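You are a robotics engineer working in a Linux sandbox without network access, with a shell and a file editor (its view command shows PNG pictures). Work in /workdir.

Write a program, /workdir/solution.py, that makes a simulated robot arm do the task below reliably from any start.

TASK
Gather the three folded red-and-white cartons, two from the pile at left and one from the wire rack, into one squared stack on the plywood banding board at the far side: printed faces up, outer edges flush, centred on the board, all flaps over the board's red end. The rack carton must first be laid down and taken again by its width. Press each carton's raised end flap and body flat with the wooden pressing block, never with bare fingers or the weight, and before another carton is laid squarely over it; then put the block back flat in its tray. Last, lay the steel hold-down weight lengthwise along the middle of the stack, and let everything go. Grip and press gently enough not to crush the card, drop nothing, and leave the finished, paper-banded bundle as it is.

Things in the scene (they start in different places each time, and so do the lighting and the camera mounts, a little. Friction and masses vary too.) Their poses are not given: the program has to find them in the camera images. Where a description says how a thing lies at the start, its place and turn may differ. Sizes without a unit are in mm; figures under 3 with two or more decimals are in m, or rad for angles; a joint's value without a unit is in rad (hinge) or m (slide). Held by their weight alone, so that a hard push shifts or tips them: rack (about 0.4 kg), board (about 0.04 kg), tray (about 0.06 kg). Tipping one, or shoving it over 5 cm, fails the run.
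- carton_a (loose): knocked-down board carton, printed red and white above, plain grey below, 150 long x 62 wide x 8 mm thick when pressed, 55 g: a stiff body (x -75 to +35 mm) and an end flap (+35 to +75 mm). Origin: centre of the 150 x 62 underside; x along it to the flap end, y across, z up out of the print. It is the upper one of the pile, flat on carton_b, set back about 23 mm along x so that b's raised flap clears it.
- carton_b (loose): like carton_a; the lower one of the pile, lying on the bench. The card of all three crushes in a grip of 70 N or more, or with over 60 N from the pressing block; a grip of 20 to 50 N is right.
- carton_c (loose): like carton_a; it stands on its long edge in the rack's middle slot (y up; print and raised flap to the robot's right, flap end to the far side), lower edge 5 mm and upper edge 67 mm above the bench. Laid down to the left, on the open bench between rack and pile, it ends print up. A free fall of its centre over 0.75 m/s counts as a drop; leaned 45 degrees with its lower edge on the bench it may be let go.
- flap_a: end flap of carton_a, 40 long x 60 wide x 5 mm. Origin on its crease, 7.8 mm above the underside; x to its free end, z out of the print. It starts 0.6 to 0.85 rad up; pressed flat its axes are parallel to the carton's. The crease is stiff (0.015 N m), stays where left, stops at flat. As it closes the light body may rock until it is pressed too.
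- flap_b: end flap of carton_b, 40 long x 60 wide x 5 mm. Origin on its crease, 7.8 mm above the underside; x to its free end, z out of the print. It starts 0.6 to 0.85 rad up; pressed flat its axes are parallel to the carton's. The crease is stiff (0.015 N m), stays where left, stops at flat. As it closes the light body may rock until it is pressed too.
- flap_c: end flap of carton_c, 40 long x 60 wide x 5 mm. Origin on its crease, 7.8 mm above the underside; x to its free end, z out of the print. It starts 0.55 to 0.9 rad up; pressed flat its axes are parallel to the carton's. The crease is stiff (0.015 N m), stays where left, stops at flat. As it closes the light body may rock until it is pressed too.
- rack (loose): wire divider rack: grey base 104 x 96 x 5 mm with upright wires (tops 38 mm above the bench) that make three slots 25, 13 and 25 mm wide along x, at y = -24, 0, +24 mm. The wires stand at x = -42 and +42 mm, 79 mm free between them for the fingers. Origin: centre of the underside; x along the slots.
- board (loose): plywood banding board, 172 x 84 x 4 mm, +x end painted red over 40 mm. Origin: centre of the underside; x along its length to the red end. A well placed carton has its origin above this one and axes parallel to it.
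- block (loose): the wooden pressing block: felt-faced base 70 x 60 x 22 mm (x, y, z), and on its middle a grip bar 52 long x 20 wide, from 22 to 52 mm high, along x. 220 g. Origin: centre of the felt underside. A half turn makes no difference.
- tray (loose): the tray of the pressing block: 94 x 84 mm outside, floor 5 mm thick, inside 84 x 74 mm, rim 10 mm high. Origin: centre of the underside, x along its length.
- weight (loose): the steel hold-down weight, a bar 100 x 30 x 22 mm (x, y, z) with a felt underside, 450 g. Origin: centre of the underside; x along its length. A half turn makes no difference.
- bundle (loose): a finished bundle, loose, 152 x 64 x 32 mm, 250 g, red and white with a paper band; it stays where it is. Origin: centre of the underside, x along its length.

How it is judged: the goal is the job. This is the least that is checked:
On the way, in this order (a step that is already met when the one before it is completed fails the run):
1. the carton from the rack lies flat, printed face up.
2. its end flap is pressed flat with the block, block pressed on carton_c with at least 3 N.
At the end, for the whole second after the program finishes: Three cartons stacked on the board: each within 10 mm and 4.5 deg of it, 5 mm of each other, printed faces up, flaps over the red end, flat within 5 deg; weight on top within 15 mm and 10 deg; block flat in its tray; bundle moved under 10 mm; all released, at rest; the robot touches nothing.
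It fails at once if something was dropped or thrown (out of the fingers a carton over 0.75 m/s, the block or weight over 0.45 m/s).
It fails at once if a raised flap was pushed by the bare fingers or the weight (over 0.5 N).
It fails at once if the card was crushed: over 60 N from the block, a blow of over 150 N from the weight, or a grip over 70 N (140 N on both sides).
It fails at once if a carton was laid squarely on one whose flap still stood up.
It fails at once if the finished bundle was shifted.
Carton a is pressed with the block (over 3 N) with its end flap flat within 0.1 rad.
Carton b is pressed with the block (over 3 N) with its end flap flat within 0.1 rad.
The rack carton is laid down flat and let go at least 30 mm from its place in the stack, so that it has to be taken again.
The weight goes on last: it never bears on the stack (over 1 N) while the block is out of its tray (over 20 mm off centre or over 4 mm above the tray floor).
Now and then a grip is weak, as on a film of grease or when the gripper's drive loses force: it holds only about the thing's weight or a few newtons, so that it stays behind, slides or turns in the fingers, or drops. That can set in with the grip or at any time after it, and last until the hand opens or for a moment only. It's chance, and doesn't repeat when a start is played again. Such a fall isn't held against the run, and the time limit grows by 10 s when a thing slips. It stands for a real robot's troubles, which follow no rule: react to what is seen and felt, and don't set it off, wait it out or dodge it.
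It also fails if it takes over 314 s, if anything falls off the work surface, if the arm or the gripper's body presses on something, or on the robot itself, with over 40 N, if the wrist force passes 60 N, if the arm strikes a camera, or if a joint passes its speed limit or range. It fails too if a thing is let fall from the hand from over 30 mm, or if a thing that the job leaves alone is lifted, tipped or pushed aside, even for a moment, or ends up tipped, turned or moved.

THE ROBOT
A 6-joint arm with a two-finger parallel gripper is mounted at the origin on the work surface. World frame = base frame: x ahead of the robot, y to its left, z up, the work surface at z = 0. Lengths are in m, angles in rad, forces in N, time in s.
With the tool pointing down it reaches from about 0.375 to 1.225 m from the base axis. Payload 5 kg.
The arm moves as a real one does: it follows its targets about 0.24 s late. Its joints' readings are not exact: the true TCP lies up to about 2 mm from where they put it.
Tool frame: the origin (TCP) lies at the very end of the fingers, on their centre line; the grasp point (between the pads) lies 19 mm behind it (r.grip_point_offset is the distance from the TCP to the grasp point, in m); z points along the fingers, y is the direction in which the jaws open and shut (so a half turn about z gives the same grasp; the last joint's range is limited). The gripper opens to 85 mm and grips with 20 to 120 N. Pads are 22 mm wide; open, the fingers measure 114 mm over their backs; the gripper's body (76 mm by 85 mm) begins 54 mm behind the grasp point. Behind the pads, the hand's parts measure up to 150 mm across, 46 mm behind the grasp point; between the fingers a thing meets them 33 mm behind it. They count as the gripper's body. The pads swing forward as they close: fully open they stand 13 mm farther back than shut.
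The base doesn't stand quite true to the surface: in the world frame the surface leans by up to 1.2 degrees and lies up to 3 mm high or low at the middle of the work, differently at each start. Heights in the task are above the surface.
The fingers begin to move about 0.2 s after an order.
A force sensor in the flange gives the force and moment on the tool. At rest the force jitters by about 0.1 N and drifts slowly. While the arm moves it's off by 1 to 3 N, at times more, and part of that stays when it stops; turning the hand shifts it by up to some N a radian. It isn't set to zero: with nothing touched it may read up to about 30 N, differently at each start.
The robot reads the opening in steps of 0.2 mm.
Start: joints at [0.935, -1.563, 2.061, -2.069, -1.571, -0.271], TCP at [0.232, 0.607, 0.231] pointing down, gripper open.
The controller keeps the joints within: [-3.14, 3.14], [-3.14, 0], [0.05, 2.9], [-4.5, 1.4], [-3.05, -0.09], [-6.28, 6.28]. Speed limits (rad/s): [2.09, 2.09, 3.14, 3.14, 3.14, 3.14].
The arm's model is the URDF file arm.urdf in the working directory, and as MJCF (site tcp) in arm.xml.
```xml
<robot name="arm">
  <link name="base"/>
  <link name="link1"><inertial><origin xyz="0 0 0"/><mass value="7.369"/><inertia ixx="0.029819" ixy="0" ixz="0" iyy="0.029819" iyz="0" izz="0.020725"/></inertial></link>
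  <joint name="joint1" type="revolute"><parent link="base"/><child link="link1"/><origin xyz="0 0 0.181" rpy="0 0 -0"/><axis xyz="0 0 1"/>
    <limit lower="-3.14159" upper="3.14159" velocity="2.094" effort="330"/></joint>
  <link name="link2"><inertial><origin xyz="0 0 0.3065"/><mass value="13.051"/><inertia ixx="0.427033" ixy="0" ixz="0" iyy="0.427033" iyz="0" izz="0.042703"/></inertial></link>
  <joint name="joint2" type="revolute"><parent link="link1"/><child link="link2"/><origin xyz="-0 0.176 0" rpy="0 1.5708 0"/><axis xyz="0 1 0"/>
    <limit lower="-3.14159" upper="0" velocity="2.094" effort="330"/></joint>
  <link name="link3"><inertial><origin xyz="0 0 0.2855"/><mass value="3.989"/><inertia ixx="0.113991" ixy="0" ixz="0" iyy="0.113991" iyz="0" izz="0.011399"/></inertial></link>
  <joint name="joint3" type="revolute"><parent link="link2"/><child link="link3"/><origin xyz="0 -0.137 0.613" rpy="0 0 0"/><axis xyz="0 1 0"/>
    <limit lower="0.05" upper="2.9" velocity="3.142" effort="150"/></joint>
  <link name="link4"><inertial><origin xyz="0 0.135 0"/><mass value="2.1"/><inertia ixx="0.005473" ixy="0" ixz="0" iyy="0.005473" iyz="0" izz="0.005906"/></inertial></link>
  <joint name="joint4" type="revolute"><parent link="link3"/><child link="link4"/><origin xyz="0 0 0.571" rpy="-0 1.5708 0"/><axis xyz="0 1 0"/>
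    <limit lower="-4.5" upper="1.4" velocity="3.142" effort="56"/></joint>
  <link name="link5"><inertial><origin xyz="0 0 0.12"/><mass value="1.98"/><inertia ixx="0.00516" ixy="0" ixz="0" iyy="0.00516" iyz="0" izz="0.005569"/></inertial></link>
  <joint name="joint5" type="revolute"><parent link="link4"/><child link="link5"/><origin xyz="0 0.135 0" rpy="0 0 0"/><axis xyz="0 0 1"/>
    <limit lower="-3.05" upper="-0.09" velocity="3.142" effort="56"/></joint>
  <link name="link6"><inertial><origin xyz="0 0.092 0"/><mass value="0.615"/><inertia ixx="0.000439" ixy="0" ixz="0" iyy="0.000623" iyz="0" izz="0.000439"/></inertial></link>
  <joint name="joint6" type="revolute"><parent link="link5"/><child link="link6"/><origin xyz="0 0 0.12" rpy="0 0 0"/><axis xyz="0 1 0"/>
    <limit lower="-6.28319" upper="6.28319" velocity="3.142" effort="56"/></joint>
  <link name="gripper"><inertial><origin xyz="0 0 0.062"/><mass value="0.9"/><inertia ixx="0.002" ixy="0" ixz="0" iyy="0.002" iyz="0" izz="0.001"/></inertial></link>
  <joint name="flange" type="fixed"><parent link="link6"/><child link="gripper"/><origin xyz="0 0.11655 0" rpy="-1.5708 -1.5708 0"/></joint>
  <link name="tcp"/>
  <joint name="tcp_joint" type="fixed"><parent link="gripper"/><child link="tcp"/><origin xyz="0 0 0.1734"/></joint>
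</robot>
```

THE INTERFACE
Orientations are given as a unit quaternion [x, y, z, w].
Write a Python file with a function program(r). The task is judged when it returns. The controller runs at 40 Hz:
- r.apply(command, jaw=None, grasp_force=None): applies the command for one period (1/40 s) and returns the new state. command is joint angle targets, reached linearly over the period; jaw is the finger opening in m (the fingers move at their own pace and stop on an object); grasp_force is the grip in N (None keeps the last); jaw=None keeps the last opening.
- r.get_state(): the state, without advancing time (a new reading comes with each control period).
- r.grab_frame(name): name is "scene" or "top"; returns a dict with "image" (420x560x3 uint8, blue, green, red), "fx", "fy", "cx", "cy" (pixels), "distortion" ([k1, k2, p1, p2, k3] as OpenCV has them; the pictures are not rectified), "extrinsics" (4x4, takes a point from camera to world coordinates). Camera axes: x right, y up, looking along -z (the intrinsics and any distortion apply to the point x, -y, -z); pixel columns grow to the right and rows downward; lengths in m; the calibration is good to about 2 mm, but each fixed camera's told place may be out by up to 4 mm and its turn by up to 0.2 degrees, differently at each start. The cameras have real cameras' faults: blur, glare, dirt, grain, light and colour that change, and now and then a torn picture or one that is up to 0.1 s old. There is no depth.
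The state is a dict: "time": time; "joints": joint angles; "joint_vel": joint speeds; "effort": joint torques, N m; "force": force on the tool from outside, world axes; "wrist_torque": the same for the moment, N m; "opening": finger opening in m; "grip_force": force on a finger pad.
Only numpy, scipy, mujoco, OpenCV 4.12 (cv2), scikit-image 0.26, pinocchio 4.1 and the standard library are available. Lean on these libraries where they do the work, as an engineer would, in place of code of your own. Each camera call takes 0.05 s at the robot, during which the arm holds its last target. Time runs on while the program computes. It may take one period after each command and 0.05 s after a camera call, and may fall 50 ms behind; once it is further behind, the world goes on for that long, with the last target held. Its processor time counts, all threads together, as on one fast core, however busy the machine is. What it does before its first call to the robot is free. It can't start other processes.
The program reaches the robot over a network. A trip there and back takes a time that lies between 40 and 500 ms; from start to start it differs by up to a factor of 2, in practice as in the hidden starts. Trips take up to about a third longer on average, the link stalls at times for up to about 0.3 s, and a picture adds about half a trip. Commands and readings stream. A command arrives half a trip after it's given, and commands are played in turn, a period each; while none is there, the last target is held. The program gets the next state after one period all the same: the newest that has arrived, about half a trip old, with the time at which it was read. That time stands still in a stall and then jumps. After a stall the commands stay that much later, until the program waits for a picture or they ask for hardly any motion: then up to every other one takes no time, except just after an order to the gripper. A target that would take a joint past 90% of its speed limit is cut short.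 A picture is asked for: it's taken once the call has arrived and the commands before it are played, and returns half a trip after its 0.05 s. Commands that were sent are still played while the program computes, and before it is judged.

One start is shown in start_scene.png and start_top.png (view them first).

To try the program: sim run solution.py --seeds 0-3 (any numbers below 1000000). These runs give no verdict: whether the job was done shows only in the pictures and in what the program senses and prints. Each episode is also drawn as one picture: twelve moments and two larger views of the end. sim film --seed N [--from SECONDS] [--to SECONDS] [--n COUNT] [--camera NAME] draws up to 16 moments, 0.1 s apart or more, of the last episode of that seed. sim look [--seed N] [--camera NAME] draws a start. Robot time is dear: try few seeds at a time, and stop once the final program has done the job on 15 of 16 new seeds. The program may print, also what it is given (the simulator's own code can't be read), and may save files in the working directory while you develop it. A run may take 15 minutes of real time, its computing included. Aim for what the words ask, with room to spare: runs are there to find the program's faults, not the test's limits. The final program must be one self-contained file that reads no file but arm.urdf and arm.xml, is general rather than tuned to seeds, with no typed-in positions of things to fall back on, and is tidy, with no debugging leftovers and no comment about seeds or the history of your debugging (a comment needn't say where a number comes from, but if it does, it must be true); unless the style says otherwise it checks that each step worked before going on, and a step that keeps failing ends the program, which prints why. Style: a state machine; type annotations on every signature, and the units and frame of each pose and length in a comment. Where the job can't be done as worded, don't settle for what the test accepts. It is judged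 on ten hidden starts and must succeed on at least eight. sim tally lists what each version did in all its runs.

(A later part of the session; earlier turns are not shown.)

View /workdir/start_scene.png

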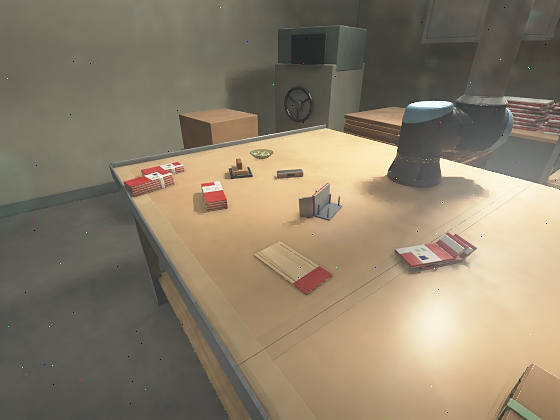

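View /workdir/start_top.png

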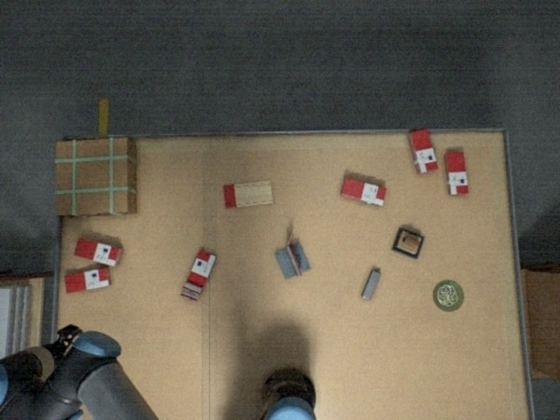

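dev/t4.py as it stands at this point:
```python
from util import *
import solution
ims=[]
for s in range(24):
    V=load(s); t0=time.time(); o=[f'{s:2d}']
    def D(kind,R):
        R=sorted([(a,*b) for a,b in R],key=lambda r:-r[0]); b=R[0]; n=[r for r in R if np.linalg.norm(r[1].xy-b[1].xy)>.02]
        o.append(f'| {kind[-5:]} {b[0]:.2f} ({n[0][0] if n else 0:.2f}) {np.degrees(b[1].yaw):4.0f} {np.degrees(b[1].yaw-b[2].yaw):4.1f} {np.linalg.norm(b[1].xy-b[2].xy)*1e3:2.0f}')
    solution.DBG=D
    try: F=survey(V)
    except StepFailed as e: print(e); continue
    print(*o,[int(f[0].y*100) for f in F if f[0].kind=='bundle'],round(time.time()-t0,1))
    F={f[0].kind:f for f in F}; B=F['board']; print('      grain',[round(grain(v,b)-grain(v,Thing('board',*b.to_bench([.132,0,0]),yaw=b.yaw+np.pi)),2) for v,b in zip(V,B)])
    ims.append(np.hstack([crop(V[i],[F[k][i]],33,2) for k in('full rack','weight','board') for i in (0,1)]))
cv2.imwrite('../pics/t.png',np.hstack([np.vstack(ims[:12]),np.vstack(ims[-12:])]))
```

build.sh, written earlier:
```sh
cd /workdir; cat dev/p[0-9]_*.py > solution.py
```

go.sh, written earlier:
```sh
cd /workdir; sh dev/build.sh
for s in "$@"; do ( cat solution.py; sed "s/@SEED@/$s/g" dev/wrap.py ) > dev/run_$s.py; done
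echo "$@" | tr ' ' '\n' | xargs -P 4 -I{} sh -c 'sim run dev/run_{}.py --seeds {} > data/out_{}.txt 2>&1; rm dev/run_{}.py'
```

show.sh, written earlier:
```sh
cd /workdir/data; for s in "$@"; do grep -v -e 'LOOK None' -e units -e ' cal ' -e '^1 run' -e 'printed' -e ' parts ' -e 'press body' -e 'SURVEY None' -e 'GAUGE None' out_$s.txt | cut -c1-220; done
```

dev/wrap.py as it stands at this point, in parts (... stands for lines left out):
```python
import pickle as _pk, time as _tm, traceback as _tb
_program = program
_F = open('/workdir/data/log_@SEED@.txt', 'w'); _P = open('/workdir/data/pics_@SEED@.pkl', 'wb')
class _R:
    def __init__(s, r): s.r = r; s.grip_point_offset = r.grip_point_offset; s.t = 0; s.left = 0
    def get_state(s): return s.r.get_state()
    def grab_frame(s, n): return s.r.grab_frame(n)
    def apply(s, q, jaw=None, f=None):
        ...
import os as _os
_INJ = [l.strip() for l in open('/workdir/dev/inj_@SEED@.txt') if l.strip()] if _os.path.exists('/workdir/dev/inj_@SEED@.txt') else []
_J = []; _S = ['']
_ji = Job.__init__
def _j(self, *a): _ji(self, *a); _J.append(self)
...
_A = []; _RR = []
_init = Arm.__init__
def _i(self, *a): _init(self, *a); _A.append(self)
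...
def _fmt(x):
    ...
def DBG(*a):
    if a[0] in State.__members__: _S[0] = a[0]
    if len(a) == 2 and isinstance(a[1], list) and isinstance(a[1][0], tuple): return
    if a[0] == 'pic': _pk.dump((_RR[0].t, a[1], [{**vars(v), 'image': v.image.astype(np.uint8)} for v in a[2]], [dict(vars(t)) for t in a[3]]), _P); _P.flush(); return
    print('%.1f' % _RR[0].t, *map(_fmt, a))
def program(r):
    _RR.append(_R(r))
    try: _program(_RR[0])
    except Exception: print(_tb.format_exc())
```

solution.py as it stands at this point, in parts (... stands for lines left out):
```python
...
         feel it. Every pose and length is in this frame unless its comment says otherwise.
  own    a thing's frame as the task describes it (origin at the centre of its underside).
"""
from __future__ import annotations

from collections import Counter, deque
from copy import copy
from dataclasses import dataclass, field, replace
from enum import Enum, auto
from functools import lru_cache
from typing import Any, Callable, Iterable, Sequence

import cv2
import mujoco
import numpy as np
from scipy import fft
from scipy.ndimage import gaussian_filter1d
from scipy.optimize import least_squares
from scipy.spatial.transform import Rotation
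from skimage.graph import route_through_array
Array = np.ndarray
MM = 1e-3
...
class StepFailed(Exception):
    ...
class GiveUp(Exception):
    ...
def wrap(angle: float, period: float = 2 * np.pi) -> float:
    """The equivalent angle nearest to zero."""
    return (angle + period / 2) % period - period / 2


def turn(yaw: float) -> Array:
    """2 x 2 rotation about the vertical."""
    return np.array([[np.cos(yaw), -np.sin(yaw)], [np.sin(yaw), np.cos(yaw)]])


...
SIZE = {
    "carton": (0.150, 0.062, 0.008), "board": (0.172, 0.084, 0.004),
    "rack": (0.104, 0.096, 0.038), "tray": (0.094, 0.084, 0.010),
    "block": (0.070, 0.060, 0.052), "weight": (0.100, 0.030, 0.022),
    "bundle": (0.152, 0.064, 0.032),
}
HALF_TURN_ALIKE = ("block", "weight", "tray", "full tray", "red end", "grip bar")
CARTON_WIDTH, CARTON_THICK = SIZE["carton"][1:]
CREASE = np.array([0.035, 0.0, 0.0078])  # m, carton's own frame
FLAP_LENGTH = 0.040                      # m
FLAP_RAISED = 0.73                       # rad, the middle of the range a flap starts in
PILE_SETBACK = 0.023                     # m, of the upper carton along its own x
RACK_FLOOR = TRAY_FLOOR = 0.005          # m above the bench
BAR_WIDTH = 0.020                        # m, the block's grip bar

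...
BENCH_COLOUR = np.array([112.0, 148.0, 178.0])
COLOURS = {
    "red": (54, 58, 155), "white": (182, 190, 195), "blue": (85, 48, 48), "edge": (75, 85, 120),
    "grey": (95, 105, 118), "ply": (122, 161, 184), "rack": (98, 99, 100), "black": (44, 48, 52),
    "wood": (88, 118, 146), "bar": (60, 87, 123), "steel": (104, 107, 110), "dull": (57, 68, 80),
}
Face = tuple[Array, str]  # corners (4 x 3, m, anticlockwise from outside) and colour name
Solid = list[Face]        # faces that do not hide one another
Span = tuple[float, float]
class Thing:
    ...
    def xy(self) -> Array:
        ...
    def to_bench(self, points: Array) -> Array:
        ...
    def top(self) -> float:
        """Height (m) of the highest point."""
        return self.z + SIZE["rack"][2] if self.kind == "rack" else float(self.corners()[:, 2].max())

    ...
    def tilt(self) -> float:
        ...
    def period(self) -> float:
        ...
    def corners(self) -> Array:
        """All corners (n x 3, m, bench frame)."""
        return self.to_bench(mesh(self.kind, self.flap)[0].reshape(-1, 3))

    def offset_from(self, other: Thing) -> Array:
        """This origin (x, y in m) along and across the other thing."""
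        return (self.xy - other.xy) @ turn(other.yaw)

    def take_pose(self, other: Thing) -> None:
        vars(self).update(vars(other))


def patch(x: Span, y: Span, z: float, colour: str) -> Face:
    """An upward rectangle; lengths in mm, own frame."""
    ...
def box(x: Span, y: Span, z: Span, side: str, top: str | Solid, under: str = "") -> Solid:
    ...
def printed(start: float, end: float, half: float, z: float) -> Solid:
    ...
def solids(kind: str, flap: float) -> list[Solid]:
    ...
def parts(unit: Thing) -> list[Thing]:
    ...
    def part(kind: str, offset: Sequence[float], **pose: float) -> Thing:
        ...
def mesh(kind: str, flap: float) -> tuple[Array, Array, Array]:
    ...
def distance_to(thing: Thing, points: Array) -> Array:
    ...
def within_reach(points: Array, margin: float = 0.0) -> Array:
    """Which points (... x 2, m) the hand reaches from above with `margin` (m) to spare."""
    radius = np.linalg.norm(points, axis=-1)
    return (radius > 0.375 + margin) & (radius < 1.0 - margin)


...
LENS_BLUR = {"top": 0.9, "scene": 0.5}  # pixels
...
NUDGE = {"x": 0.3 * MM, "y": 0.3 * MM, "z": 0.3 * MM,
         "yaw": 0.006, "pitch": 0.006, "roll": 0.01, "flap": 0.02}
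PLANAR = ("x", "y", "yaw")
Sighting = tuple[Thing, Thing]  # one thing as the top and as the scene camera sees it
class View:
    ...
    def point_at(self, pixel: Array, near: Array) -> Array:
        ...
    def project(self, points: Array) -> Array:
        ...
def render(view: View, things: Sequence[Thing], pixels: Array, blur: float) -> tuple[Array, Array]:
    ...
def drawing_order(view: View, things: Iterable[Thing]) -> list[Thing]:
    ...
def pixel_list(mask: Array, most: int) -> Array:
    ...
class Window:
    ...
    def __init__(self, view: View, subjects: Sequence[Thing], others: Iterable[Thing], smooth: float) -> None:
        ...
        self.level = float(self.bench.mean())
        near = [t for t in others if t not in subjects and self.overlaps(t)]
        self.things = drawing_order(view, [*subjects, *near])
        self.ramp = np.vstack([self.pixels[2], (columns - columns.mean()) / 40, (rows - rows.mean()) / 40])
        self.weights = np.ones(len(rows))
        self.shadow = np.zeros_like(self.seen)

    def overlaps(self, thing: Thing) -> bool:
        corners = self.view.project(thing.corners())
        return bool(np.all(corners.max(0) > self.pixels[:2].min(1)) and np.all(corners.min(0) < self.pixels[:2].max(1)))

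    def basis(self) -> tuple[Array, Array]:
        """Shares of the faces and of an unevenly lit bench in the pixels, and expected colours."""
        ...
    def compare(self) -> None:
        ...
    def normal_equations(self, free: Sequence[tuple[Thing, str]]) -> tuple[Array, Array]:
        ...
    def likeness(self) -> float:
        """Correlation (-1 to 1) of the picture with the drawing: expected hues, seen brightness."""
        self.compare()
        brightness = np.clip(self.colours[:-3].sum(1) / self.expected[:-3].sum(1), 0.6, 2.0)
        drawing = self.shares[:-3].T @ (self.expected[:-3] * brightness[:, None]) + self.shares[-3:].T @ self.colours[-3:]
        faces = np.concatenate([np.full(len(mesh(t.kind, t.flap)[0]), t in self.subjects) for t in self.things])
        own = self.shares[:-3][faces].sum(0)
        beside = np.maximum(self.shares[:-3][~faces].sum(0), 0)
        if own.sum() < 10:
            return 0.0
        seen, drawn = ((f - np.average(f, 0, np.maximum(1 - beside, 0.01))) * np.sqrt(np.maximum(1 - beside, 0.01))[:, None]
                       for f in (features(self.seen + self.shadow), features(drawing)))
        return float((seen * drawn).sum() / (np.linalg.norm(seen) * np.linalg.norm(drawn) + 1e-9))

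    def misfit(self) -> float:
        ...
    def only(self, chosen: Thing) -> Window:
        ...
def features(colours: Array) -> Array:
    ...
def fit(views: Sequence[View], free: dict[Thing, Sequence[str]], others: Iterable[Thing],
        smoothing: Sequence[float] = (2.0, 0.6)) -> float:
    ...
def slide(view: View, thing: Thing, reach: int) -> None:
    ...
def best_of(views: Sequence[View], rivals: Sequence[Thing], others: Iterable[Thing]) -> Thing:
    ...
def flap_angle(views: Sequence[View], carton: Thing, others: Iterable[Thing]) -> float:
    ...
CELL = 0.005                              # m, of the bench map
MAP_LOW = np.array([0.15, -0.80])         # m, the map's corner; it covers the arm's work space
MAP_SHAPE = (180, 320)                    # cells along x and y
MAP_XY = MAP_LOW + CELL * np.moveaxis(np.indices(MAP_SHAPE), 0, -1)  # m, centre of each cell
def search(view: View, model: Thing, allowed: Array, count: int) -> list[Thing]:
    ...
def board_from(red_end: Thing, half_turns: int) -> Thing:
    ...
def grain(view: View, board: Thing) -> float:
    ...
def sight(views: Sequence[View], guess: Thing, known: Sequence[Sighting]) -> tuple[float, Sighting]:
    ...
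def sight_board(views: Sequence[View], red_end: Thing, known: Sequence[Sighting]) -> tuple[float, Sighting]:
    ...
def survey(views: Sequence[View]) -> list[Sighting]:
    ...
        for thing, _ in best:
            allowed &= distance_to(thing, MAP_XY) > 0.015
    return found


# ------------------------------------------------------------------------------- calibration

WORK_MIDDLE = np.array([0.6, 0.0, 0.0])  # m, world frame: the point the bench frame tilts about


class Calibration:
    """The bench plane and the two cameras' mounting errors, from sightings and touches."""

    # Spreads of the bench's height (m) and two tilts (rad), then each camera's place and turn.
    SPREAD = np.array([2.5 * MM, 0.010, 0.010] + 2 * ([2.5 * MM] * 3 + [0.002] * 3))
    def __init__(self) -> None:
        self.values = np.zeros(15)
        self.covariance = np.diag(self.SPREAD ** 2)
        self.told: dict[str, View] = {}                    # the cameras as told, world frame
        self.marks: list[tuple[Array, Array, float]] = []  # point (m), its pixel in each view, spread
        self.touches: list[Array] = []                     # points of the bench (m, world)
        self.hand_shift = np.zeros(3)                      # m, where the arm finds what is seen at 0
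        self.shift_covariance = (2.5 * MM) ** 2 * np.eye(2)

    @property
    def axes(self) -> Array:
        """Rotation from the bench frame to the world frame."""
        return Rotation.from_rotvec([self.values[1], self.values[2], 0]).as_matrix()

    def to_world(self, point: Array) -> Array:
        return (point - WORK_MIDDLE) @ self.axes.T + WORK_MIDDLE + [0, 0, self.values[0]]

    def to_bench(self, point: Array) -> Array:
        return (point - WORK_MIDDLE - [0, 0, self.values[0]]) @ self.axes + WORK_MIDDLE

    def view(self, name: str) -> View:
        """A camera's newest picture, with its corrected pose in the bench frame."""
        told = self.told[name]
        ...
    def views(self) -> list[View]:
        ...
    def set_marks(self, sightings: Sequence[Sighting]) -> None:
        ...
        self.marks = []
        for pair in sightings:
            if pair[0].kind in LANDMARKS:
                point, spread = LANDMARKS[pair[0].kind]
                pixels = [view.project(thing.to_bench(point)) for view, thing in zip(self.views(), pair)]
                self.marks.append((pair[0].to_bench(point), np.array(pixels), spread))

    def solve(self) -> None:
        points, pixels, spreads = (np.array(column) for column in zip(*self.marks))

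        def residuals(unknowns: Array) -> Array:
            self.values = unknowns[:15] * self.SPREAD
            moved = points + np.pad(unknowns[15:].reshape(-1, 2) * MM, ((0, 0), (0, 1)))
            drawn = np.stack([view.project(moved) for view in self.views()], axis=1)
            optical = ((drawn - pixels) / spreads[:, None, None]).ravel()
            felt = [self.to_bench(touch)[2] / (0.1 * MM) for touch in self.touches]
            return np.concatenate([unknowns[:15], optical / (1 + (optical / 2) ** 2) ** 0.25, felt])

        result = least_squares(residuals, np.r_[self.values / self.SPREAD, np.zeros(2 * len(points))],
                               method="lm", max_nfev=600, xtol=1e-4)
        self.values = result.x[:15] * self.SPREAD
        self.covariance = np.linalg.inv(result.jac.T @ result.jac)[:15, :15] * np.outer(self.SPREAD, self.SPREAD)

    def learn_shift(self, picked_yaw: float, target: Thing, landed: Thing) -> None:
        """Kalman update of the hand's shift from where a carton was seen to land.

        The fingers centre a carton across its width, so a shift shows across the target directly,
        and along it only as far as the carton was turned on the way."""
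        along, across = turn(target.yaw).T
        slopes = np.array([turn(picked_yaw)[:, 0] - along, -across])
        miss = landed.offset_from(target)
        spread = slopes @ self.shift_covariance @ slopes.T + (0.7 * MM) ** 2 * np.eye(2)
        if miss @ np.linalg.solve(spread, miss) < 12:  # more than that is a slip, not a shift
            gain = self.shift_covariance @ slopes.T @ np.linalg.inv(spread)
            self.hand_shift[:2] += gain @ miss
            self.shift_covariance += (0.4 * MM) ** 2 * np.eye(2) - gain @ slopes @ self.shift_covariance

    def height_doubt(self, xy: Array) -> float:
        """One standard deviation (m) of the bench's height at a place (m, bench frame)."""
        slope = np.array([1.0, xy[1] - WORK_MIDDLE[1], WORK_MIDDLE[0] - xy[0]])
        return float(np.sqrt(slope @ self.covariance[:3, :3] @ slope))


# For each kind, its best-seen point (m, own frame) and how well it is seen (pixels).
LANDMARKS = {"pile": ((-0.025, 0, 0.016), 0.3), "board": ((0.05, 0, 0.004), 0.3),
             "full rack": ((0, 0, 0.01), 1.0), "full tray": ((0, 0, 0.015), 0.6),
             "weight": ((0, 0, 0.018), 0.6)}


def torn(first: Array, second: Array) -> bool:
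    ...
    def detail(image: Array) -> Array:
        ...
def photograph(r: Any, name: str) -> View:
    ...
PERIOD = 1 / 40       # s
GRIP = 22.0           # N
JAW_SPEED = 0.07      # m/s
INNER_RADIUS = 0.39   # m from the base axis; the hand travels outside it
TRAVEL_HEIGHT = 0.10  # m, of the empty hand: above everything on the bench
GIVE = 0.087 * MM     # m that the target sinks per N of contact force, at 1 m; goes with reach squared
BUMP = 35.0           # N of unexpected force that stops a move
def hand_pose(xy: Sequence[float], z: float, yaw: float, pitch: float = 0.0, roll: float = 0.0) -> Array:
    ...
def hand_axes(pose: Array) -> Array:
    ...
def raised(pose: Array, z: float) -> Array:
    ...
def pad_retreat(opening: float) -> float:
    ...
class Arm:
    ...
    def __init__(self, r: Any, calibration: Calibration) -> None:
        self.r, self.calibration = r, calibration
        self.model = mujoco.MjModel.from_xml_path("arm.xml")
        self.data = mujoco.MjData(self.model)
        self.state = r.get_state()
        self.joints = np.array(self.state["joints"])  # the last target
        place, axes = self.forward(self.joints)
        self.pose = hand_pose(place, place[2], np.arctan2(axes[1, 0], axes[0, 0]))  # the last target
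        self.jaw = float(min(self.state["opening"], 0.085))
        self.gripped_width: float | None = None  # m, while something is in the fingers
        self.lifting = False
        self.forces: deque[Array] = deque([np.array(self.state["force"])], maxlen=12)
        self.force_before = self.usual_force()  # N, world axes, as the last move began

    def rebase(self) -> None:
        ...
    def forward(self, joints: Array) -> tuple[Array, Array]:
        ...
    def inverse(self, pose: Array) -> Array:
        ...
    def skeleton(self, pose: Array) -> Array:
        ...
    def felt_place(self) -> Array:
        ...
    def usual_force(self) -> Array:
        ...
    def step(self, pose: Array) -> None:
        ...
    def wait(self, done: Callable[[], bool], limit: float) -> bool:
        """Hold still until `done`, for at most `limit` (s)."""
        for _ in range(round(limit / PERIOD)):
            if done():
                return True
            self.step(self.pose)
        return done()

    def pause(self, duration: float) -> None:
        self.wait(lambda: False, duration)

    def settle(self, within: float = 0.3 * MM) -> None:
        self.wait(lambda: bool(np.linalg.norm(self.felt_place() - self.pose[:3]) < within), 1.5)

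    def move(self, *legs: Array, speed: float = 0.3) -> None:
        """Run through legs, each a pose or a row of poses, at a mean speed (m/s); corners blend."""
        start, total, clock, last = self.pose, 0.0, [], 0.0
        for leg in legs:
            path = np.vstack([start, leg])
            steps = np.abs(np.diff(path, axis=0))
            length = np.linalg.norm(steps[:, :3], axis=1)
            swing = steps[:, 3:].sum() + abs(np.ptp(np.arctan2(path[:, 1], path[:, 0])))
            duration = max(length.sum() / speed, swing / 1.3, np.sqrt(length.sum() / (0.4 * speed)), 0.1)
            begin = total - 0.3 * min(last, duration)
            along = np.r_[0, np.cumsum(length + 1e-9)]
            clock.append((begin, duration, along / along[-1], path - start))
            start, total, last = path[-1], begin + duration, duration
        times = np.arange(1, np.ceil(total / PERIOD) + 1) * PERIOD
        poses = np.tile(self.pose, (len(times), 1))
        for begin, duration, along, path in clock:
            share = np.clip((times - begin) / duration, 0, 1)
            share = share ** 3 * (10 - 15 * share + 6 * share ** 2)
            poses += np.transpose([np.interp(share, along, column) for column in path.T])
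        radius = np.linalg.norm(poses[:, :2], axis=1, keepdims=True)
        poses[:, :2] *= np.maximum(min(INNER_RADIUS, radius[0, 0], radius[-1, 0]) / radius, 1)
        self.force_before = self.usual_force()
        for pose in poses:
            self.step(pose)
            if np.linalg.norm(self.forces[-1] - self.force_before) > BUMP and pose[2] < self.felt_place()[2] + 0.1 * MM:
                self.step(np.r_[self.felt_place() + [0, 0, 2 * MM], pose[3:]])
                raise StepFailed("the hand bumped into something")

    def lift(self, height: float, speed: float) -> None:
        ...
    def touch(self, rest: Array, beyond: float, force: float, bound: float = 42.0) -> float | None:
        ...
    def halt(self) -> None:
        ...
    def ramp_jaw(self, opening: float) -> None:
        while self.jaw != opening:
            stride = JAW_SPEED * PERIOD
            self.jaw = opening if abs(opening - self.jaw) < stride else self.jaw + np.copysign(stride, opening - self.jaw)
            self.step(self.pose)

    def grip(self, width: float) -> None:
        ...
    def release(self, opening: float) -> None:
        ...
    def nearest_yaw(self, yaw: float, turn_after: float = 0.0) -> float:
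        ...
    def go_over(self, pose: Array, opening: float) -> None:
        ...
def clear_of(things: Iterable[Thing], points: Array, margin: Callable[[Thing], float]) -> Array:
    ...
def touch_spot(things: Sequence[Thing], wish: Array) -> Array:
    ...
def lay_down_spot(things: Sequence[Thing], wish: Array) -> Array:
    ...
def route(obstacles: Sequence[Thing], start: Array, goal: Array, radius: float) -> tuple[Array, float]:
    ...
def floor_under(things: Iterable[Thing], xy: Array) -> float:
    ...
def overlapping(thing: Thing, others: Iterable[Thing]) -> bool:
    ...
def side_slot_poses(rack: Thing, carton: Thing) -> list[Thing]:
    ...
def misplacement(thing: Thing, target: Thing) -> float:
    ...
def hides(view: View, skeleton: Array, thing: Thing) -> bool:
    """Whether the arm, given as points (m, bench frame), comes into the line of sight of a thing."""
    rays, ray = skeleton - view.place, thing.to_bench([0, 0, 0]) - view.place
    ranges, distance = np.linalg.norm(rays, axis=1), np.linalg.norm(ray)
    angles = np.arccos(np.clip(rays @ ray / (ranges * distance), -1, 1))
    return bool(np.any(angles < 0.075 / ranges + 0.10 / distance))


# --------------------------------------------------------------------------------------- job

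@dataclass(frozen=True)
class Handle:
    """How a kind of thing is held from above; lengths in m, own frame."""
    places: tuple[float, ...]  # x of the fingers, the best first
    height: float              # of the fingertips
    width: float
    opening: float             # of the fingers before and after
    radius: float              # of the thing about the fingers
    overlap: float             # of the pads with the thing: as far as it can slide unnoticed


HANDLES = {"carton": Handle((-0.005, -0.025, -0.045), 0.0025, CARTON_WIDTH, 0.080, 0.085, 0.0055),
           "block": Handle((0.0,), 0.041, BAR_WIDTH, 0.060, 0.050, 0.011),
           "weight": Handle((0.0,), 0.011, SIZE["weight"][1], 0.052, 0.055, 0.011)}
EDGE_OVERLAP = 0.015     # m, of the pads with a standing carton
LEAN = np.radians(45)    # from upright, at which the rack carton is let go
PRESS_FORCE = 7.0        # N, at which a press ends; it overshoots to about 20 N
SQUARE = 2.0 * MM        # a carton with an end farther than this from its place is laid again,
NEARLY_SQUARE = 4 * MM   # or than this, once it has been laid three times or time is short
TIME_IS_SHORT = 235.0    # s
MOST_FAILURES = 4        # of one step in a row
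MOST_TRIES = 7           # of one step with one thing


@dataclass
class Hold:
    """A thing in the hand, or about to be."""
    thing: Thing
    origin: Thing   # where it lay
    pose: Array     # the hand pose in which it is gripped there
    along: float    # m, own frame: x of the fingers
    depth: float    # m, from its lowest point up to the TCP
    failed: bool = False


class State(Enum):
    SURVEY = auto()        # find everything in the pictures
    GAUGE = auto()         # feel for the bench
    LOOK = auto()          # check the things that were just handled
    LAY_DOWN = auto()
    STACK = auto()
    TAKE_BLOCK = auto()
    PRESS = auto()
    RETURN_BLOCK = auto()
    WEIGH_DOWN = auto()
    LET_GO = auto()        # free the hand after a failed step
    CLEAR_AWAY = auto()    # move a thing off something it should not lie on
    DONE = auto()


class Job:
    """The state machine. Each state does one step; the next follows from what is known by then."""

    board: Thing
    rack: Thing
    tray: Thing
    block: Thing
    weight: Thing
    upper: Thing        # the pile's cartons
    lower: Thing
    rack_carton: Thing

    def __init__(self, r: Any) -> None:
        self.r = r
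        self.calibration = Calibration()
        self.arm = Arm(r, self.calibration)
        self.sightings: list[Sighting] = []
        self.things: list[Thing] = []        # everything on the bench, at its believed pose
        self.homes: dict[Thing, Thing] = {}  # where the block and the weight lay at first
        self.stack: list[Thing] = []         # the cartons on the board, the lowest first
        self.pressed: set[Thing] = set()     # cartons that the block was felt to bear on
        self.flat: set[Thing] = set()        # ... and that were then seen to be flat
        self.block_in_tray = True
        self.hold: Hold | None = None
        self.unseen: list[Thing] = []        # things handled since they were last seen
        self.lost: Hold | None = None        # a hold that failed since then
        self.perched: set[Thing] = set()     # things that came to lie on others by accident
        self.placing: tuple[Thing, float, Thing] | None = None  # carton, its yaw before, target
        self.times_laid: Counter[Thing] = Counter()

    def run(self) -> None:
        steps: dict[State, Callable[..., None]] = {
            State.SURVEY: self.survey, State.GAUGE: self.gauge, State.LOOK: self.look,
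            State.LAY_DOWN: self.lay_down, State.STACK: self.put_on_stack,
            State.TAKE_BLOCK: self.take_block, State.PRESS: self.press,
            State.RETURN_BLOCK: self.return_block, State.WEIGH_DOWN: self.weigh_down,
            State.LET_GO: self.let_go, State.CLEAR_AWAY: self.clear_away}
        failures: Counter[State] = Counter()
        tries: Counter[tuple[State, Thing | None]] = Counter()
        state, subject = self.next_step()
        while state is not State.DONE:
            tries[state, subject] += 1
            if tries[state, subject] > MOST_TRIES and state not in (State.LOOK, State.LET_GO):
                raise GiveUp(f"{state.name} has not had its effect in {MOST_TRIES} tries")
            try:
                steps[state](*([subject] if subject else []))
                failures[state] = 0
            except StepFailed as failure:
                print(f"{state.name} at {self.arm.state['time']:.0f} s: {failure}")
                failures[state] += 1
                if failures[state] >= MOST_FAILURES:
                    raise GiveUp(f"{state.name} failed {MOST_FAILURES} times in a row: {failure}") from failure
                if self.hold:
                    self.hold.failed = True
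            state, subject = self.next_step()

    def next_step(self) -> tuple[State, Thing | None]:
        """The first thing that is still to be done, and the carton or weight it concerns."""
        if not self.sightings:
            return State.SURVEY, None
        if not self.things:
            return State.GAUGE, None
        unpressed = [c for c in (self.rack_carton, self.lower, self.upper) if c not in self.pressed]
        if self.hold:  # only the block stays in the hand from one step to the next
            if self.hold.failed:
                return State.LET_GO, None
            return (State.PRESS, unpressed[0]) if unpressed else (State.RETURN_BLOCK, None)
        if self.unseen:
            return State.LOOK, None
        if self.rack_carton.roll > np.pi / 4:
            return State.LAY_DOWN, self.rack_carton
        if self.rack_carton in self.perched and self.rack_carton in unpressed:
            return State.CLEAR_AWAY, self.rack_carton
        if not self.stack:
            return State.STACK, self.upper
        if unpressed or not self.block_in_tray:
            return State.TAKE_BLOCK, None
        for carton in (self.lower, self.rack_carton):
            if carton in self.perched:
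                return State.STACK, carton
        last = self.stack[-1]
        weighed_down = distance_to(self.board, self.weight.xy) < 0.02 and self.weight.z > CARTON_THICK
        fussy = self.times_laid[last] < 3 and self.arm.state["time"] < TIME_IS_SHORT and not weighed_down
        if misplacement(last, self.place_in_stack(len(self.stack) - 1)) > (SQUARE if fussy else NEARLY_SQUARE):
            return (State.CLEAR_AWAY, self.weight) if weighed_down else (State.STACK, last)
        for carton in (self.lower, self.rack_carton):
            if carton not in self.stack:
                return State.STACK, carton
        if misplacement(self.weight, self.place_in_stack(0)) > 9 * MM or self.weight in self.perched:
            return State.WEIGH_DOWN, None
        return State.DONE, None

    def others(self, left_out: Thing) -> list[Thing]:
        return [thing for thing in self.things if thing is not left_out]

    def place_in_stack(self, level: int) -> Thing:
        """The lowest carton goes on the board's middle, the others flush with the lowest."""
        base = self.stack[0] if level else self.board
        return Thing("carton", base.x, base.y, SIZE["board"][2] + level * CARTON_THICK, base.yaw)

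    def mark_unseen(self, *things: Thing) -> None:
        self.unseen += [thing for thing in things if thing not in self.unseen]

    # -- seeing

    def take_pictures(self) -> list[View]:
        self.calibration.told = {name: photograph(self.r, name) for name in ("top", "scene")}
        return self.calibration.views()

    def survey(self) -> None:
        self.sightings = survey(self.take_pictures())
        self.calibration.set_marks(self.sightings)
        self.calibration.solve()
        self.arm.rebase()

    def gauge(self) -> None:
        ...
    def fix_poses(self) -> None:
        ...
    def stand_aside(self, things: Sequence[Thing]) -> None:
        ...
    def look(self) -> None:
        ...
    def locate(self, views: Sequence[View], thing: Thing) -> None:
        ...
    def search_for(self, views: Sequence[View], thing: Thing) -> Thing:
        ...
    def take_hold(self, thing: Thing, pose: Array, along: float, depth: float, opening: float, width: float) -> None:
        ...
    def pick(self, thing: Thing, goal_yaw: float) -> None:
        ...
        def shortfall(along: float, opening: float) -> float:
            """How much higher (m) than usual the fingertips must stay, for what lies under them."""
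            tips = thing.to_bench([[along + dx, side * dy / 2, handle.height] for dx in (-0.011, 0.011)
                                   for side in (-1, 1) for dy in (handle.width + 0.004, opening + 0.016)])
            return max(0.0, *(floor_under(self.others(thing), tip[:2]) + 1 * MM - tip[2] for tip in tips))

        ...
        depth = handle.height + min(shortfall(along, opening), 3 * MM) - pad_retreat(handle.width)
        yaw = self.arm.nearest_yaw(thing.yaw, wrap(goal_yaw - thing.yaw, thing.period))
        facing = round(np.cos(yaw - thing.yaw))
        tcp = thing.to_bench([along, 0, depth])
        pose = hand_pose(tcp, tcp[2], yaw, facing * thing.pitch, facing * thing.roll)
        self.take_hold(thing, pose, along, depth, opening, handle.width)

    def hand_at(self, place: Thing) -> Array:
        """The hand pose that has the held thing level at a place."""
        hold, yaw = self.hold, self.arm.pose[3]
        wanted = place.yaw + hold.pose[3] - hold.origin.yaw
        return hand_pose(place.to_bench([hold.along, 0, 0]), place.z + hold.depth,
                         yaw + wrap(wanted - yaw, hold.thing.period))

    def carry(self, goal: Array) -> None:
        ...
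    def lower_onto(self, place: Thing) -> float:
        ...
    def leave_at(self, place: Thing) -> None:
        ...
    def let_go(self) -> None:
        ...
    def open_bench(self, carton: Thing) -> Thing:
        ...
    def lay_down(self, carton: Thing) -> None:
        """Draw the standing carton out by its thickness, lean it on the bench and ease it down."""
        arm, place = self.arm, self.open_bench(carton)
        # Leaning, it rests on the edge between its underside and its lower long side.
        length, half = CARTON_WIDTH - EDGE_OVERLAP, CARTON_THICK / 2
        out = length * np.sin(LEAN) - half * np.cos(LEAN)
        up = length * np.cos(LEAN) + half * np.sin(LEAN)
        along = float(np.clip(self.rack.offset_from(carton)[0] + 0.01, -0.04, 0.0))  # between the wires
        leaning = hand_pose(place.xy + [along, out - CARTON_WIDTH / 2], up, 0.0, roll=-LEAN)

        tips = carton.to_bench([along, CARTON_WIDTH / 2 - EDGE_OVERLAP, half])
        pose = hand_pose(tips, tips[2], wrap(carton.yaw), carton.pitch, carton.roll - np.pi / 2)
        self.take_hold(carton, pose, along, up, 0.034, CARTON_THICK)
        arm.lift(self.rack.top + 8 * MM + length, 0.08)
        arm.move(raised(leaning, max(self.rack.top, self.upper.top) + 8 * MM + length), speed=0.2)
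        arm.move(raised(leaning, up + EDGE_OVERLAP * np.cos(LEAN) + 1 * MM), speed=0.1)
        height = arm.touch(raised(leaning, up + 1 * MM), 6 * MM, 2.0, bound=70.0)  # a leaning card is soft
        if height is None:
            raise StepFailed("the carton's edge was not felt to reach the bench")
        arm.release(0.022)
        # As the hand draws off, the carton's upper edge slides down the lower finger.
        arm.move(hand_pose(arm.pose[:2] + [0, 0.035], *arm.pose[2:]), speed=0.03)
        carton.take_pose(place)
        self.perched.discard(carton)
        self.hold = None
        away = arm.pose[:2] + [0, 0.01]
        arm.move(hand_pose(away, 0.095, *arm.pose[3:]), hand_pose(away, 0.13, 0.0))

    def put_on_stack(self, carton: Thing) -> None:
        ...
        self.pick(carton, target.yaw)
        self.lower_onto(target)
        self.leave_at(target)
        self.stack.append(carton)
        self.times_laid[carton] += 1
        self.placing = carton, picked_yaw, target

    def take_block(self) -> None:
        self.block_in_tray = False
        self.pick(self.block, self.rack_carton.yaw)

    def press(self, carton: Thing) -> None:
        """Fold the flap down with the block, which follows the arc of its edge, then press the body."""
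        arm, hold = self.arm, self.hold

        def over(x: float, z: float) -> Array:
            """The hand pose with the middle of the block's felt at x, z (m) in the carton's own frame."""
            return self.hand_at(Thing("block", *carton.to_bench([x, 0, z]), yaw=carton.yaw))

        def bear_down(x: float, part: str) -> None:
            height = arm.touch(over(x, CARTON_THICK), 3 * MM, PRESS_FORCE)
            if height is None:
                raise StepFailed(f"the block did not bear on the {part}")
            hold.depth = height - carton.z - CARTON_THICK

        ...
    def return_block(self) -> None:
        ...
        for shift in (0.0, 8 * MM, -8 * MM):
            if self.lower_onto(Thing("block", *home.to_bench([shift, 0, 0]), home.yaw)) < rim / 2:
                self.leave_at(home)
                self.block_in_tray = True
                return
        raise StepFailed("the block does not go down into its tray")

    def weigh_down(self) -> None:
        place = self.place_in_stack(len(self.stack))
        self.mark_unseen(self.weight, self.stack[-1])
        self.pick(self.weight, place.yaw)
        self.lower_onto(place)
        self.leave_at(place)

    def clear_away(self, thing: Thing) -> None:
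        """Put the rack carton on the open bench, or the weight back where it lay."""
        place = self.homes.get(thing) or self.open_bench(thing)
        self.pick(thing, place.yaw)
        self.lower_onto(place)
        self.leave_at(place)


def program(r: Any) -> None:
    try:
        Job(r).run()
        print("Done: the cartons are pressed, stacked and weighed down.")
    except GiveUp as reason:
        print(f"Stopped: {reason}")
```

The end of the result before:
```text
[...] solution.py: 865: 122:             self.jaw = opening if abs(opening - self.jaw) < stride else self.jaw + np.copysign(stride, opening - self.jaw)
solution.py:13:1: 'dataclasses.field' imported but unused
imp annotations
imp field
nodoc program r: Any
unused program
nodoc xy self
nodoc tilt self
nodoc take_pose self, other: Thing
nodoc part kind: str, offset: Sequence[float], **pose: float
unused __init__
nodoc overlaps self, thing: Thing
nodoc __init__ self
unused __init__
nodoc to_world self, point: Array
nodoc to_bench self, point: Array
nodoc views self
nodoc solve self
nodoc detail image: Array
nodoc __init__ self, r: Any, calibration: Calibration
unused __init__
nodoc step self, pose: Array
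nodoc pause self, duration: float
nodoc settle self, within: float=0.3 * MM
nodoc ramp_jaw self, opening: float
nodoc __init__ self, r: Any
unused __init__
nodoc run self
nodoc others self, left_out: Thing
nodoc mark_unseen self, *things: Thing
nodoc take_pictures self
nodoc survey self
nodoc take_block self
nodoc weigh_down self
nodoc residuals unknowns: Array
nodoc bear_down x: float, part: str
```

```bash
cd /workdir/dev; python - <<'E'
import glob,re
F={p:open(p).read() for p in sorted(glob.glob('p[0-9]_*.py'))}
def rep(a,b):
    hits=[p for p in F if a in F[p]]
    assert len(hits)==1 and F[hits[0]].count(a)==1,(a,hits)
    F[hits[0]]=F[hits[0]].replace(a,b)
def doc(sig,text):
    hits=[p for p in F if sig in F[p]]
    assert len(hits)==1 and F[hits[0]].count(sig)==1,(sig,hits)
    s=F[hits[0]]; i=s.index(sig); j=s.index(':\n',i)+2; ind=i-s.rfind('\n',0,i)-1+4
    F[hits[0]]=s[:j]+' '*ind+'"""'+text+'"""\n'+s[j:]
rep('dataclass, field, replace','dataclass, replace')
rep('''The equivalent angle nearest to zero.''','''The equivalent angle (rad) nearest to zero.''')
rep('''2 x 2 rotation about the vertical.''','''2 x 2 rotation by `yaw` (rad) about the vertical.''')
rep('''        drawing = self.shares[:-3].T @ (self.expected[:-3] * brightness[:, None]) + self.shares[-3:].T @ self.colours[-3:]
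''','''        drawing = self.shares.T @ np.vstack([self.expected[:-3] * brightness[:, None], self.colours[-3:]])
''')
rep('''        own = self.shares[:-3][faces].sum(0)
        beside = np.maximum(self.shares[:-3][~faces].sum(0), 0)
        if own.sum() < 10:
            return 0.0
        seen, drawn = ((f - np.average(f, 0, np.maximum(1 - beside, 0.01))) * np.sqrt(np.maximum(1 - beside, 0.01))[:, None]
''','''        if self.shares[:-3][faces].sum() < 10:
            return 0.0
        counts = np.clip(1 - self.shares[:-3][~faces].sum(0), 0.01, 1)  # other things' pixels hardly count
        seen, drawn = ((f - np.average(f, 0, counts)) * np.sqrt(counts)[:, None]
''')
rep('''        while self.jaw != opening:
            stride = JAW_SPEED * PERIOD
            self.jaw = opening if abs(opening - self.jaw) < stride else self.jaw + np.copysign(stride, opening - self.jaw)
''','''        """Take the fingers' target to an opening (m) at JAW_SPEED."""
        while self.jaw != opening:
            self.jaw = float(np.clip(opening, self.jaw - JAW_SPEED * PERIOD, self.jaw + JAW_SPEED * PERIOD))
''')
doc('def program(','Do the job with the robot `r`, or print why it could not be finished.')
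doc('def xy(','The origin (m, bench frame) seen from above.')
doc('def tilt(','How far (rad) the thing is from level.')
doc('def take_pose(','Become like the other thing, but stay the same object.')
doc('def part(','A thing at an offset (m, the unit\'s own frame); `pose` holds angles in rad.')
doc('def overlaps(','Whether a thing may reach into the window.')
doc('def to_world(','Points (... x 3, m) from the bench frame to the world frame.')
doc('def to_bench(self, point: Array)','Points (... x 3, m) from the world frame to the bench frame.')
doc('def solve(','Adjust bench and cameras to the landmarks and the touches.')
doc('def step(','Command a hand pose for one period, and check on what is gripped.')
doc('def pause(','Hold still for a time (s).')
doc('def settle(','Wait until the TCP is `within` (m) of its target.')
doc('def run(','Go from state to state until the job is done or a step keeps failing.')
doc('def survey(self)','Find the things, and match the two cameras to each other on them.')
doc('def take_block(','Take the pressing block by its grip bar.')
doc('def weigh_down(','Lay the weight lengthwise on the middle of the stack.')
doc('def bear_down(','Press with the middle of the felt at x (m, the carton\'s own frame).')
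rep('''    """Which points (... x 2, m) the hand reaches from above with `margin` (m) to spare."""''','''    """Which points (... x 2, m, bench frame) lie in the ring the hand works in, by `margin` (m)."""''')
rep('''"""Height (m) of the highest point."""''','''"""Height (m, bench frame) of the highest point."""''')
rep('''CARTON_WIDTH, CARTON_THICK = SIZE["carton"][1:]
''','''CARTON_WIDTH, CARTON_THICK = SIZE["carton"][1:]  # m
''')
L=F['p3_calib.py']; i=L.index("# For each kind, its best-seen"); j=L.index("def torn(")
blk=L[i:j].rstrip()+'\n'; L=L[:i]+L[j:]
L=L.replace("tilts about\n","tilts about\n"+blk); F['p3_calib.py']=L
rep('''  # point (m), its pixel in each view, spread''','''  # point (m, bench), pixel in each view, spread''')
rep('''self.shift_covariance = (2.5 * MM) ** 2 * np.eye(2)''','''self.shift_covariance = (2.5 * MM) ** 2 * np.eye(2)  # m^2, of its x and y''')
rep('''# m, where the arm finds what is seen at 0''','''# m, bench frame: added to seen places for the arm''')
rep('''        """Kalman update of the hand's shift from where a carton was seen to land.
''','''        """Kalman update of the hand's shift from where a carton, taken at `picked_yaw` (rad), landed.
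''')
rep('''self.joints = np.array(self.state["joints"])  # the last target''','''self.joints = np.array(self.state["joints"])  # rad, the last target''')
rep('''        self.jaw = float(min(self.state["opening"], 0.085))
''','''        self.jaw = float(min(self.state["opening"], 0.085))  # m, the fingers' last target
''')
rep('''self.forces: deque[Array] = deque([np.array(self.state["force"])], maxlen=12)
''','''self.forces: deque[Array] = deque([np.array(self.state["force"])], maxlen=12)  # N, world axes
''')
rep('''"""Run through legs, each a pose or a row of poses, at a mean speed (m/s); corners blend."""''','''"""Run through legs, each a hand pose or a row of them, at a mean speed (m/s); corners blend."""''')
rep('''# carton, its yaw before, target''','''# carton, its yaw before (rad), target''')
rep('''"""How much higher (m) than usual the fingertips must stay, for what lies under them."""''','''"""How much higher (m) than usual the fingertips must stay at a place and opening (m)."""''')
rep('''# where the block and the weight lay at first''','''# where the block and the weight were first seen''')
rep('''    def hand_at(self, place: Thing) -> Array:
        """The hand pose that''','''    def hand_at(self, place: Thing) -> Array:
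        """The hand pose (see hand_pose) that''')
rep('''        # Leaning, it rests on the edge between its underside and its lower long side.
''','''        # Leaning, it rests on the edge between its underside and its lower long side; the TCP is
        # then `out` along y and `up` from that edge (m, bench frame).
''')
rep('''# between the wires
''','''# m, between the wires
''')
rep('''def program(r: Any) -> None:
    """Do the job with the robot `r`, or print why it could not be finished."""
    try:
        Job(r).run()
        print("Done: the cartons are pressed, stacked and weighed down.")
''','''def program(r: Any) -> None:
    """Do the job with the robot `r`, or print why it could not be finished."""
    job = Job(r)
    try:
        job.run()
        print(f"Done: {job.outcome()}")
''')
rep('''    # -- seeing
''','''    def outcome(self) -> str:
        """The finished stack as it was last seen."""
        off_centre = max(misplacement(carton, self.board) for carton in self.stack)
        uneven = max(misplacement(one, other) for one in self.stack for other in self.stack)
        return (f"the cartons were seen within {off_centre / MM:.1f} mm of the board's middle and "
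                f"{uneven / MM:.1f} mm of each other, the weight within "
                f"{misplacement(self.weight, self.board) / MM:.1f} mm of the middle.")

    # -- seeing
''')
for p in F:
    s=re.sub(r'\n{4,}','\n\n\n',F[p]).strip('\n')+'\n'
    open(p,'w').write(s if p.startswith('p0') else '\n\n'+s)
w=open('wrap.py').read()
w=w.replace('''def program(r):''','''_ns = Job.next_step
def _n(self):
    o = _ns(self); DBG(o[0].name, o[1]); return o
Job.next_step = _n
_to = Arm.touch
def _t(self, rest, *a, **k):
    h = _to(self, rest, *a, **k); DBG('  touch', h and (h - rest[2]) * 1e3); return h
Arm.touch = _t
_lo = Job.locate
def _l(self, views, thing):
    try: _lo(self, views, thing)
    finally: DBG('pic', 'look', views, [thing])
    DBG('  located', thing)
Job.locate = _l
_fp = Job.fix_poses
def _f(self):
    _fp(self); DBG('pic', 'start', self.calibration.views(), self.things[:8])
Job.fix_poses = _f
def program(r):''')
open('wrap.py','w').write(w)
E
sh build.sh; cd ..; python -m pyflakes solution.py; awk 'length>120{print NR": "length": "$0}' solution.py; cd dev; python t4.py 2>&1 | tail -30; cat show.sh
```

```text
 9 [-61, -21, -50, 66, 69] 2.1
      grain [2.53, 3.96]
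10 [-24, -61, -50, 66, 70] 2.4
      grain [2.92, 3.62]
11 [-21, 65, -61, 69, -50] 1.9
      grain [2.65, 3.94]
12 [66, 69, -24, -50] 1.8
      grain [3.06, 4.01]
13 [-61, -50, -21, 70, 66] 2.0
      grain [2.16, 3.86]
14 [66, 69, -61, -50, -23] 2.3
      grain [2.44, 2.09]
15 [67, 70, -60, -21] 2.5
      grain [2.89, 4.06]
16 [65, -21, 69, -50, -62] 2.7
      grain [2.24, 3.82]
17 [-23, -60, -49, 70, 67] 2.2
      grain [2.77, 3.9]
18 [-61, -21, 66, 69, -50] 2.5
      grain [2.91, 3.46]
19 [66, 70, -28, -49, -60] 2.2
      grain [2.64, 2.76]
20 [65, 68, -62, -51, -25] 2.0
      grain [2.93, 3.49]
21 [-23, -61, -49, 70, 67] 2.7
      grain [3.33, 4.02]
22 [-61, -28, -50, 69, 66] 2.6
      grain [3.17, 3.5]
23 [66, 69, -62, -50] 2.8
      grain [3.39, 3.77]
cd /workdir/data; for s in "$@"; do grep -v -e 'LOOK None' -e units -e ' cal ' -e '^1 run' -e 'printed' -e ' parts ' -e 'press body' -e 'SURVEY None' -e 'GAUGE None' out_$s.txt | cut -c1-220; done
```

```bash
cd /workdir/dev; sh go.sh 13 14; sh show.sh 13 14
```

```text
seed 13: stopped at 251.38 s: the force at the wrist passed 60 N (251.38 s, 7.04 s of it while the program computed)
  peaks (forces smoothed over 0.04 s; joint_speed as a share of its limit): {'wrist_N': 64.22, 'joint_speed': 0.74}
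    16.9   touch 17.98
    25.3   touch 11.88
    39.1   touch 15.11
    40.3 LAY_DOWN carton(452.9 -74.5 36.0 y-10.0 p0.0 r90.0 f0.73)
    46.3 INJECT S=='LAY_DOWN' and d>0.022
    LAY_DOWN at 47 s: the thing slipped out of the fingers
    47.2 LET_GO None
    50.4   located carton(452.1 -65.5 34.0 y-11.7 p0.0 r94.7 f0.73)
    50.4 LAY_DOWN carton(452.1 -65.5 34.0 y-11.7 p0.0 r94.7 f0.73)
    65.3   touch None
    75.8   touch -0.18
    80.7   located carton(645.8 219.7 0.0 y-1.8 p0.0 r0.0 f0.80)
    80.7 STACK carton(490.8 253.8 8.0 y93.1 p0.0 r0.0 f0.66)
    95.4   touch 0.13
    98.2   located carton(488.1 276.5 0.0 y93.0 p0.0 r0.0 f0.60)
    98.2   located carton(694.5 35.0 4.0 y91.3 p0.0 r0.0 f0.70)
    98.2 TAKE_BLOCK None
    104.8 PRESS carton(645.8 219.7 0.0 y-1.8 p0.0 r0.0 f0.80)
    116.2   touch 0.15
    120.2   touch 0.14
    120.2 PRESS carton(488.1 276.5 0.0 y93.0 p0.0 r0.0 f0.60)
    131.2   touch 0.12
    135.7   touch -0.07
    135.7 PRESS carton(694.5 35.0 4.0 y91.3 p0.0 r0.0 f0.70)
    146.1   touch -0.24
    150.0   touch 0.01
    150.0 RETURN_BLOCK None
    150.0 INJECT S=='RETURN_BLOCK' and d>.1 or S=='RETURN_BLOCK' and near(J.tray)<0.05
    RETURN_BLOCK at 151 s: the grip went weak
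    150.6 LET_GO None
    152.2   touch 9.39
    155.6   located block(696.4 2.3 12.0 y89.7 p0.0 r0.0 f0.00)
    155.6   located carton(646.5 220.0 0.0 y-1.5 p0.0 r0.0 f0.00)
    155.6   located carton(488.5 276.8 0.0 y92.7 p0.0 r0.0 f0.00)
    155.6   located carton(695.8 34.7 4.0 y91.9 p0.0 r0.0 f0.00)
    155.6 TAKE_BLOCK None
    168.5   touch None
    170.0 RETURN_BLOCK None
    181.2   touch 0.10
    184.1   located block(442.3 -266.2 5.0 y95.9 p0.0 r0.0 f0.00)
    184.1 STACK carton(695.8 34.7 4.0 y91.9 p0.0 r0.0 f0.00)
    195.7   touch 0.39
    198.5   located carton(693.4 35.6 4.0 y91.6 p0.0 r0.0 f0.00)
    198.5 STACK carton(488.5 276.8 0.0 y92.7 p0.0 r0.0 f0.00)
    212.8   touch 0.06
    215.6   located carton(693.5 34.8 12.0 y91.6 p0.0 r0.0 f0.00)
    215.6 STACK carton(646.5 220.0 0.0 y-1.5 p0.0 r0.0 f0.00)
    228.0   touch 3.77
    230.8   located carton(693.6 36.0 20.0 y91.3 p0.0 r0.0 f0.00)
    230.8 WEIGH_DOWN None
    240.5 INJECT S=='WEIGH_DOWN' and near(J.board)<0.07
    WEIGH_DOWN at 242 s: the thing slipped out of the fingers
    241.5 LET_GO None
    244.9   located weight(635.7 37.2 0.0 y92.5 p0.0 r0.0 f0.00)
    244.9   located carton(693.4 36.0 20.0 y91.4 p0.0 r0.0 f0.00)
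    244.9 WEIGH_DOWN None
seed 13 drawn, picture: /workdir/pics/film_77_13.png
seed 14: ran (227.53 s, 5.37 s of it while the program computed)
  peaks (forces smoothed over 0.04 s; joint_speed as a share of its limit): {'wrist_N': 31.0, 'joint_speed': 0.7}
    13.6   touch 16.95
    19.7   touch 14.75
    30.6   touch 15.69
    31.7 LAY_DOWN carton(499.4 -15.8 36.0 y4.8 p0.0 r90.0 f0.73)
    39.0 INJECT S=='LAY_DOWN' and p[5]<-.7 and p[2]<0.07
    40.1   touch 11.04
    45.0   located carton(429.4 169.8 0.0 y-1.9 p0.0 r0.0 f0.80)
    45.0 STACK carton(545.2 349.4 8.0 y89.1 p0.0 r0.0 f0.62)
    54.3 INJECT S=='STACK' and k is J.upper and near(J.board)<0.06
    STACK at 55 s: the thing slipped out of the fingers
    55.2 LET_GO None
    58.5   located carton(545.5 374.1 0.0 y90.3 p0.0 r0.0 f0.80)
    58.5   located carton(723.7 45.3 2.5 y83.5 p1.0 r5.1 f0.60)
    58.5 STACK carton(723.7 45.3 2.5 y83.5 p1.0 r5.1 f0.60)
    67.9   touch None
    73.4   touch 1.11
    76.2   located carton(545.5 374.2 0.0 y90.3 p0.0 r0.0 f0.80)
    76.2   located carton(666.0 42.2 4.0 y87.8 p0.0 r0.0 f0.60)
    76.2 TAKE_BLOCK None
    81.9 PRESS carton(429.4 169.8 0.0 y-1.9 p0.0 r0.0 f0.80)
    101.2   touch -0.24
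    106.1   touch 0.12
    106.1 PRESS carton(545.5 374.2 0.0 y90.3 p0.0 r0.0 f0.80)
    115.7   touch 0.22
    119.4   touch 0.02
    119.4 PRESS carton(666.0 42.2 4.0 y87.8 p0.0 r0.0 f0.60)
    122.4 INJECT S=='PRESS' and near(J.upper)<0.1
    PRESS at 123 s: the thing slipped out of the fingers
    123.3 LET_GO None
    126.3   located block(741.8 84.9 0.0 y85.7 p0.0 r0.0 f0.00)
    126.3   located carton(429.9 170.0 0.0 y-1.8 p0.0 r0.0 f0.00)
    126.3   located carton(545.9 374.4 0.0 y89.9 p0.0 r0.0 f0.00)
    126.3   located carton(666.0 42.1 4.0 y87.8 p0.0 r0.0 f0.60)
    126.3 TAKE_BLOCK None
    133.6 PRESS carton(666.0 42.1 4.0 y87.8 p0.0 r0.0 f0.60)
    142.5   touch -0.18
    146.2   touch 0.14
    146.2 RETURN_BLOCK None
    155.4   touch 0.19
    158.2   located block(476.3 -293.6 5.0 y108.6 p0.0 r0.0 f0.00)
    158.2   located carton(666.8 41.5 4.0 y87.7 p0.0 r0.0 f0.00)
    158.2 STACK carton(545.9 374.4 0.0 y89.9 p0.0 r0.0 f0.00)
    173.3   touch 0.18
    176.1   located carton(666.8 40.9 12.0 y87.7 p0.0 r0.0 f0.00)
    176.1 STACK carton(429.9 170.0 0.0 y-1.8 p0.0 r0.0 f0.00)
    189.9   touch 0.43
    192.7   located carton(667.0 43.9 20.0 y87.7 p0.0 r0.0 f0.00)
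    192.7 STACK carton(667.0 43.9 20.0 y87.7 p0.0 r0.0 f0.00)
    202.1   touch 0.37
    204.8   located carton(666.7 41.5 20.0 y87.7 p0.0 r0.0 f0.00)
    204.8 WEIGH_DOWN None
    221.2   touch -0.17
    223.9   located weight(667.1 43.1 28.0 y87.2 p0.0 r0.0 f0.00)
    223.9   located carton(666.8 41.7 20.0 y87.2 p0.0 r0.0 f0.00)
    223.9 DONE None
    Done: the cartons were seen within 2.3 mm of the board's middle and 1.1 mm of each other, the weight within 2.5 mm of the middle.
seed 14 drawn, picture: /workdir/pics/film_76_14.png
```

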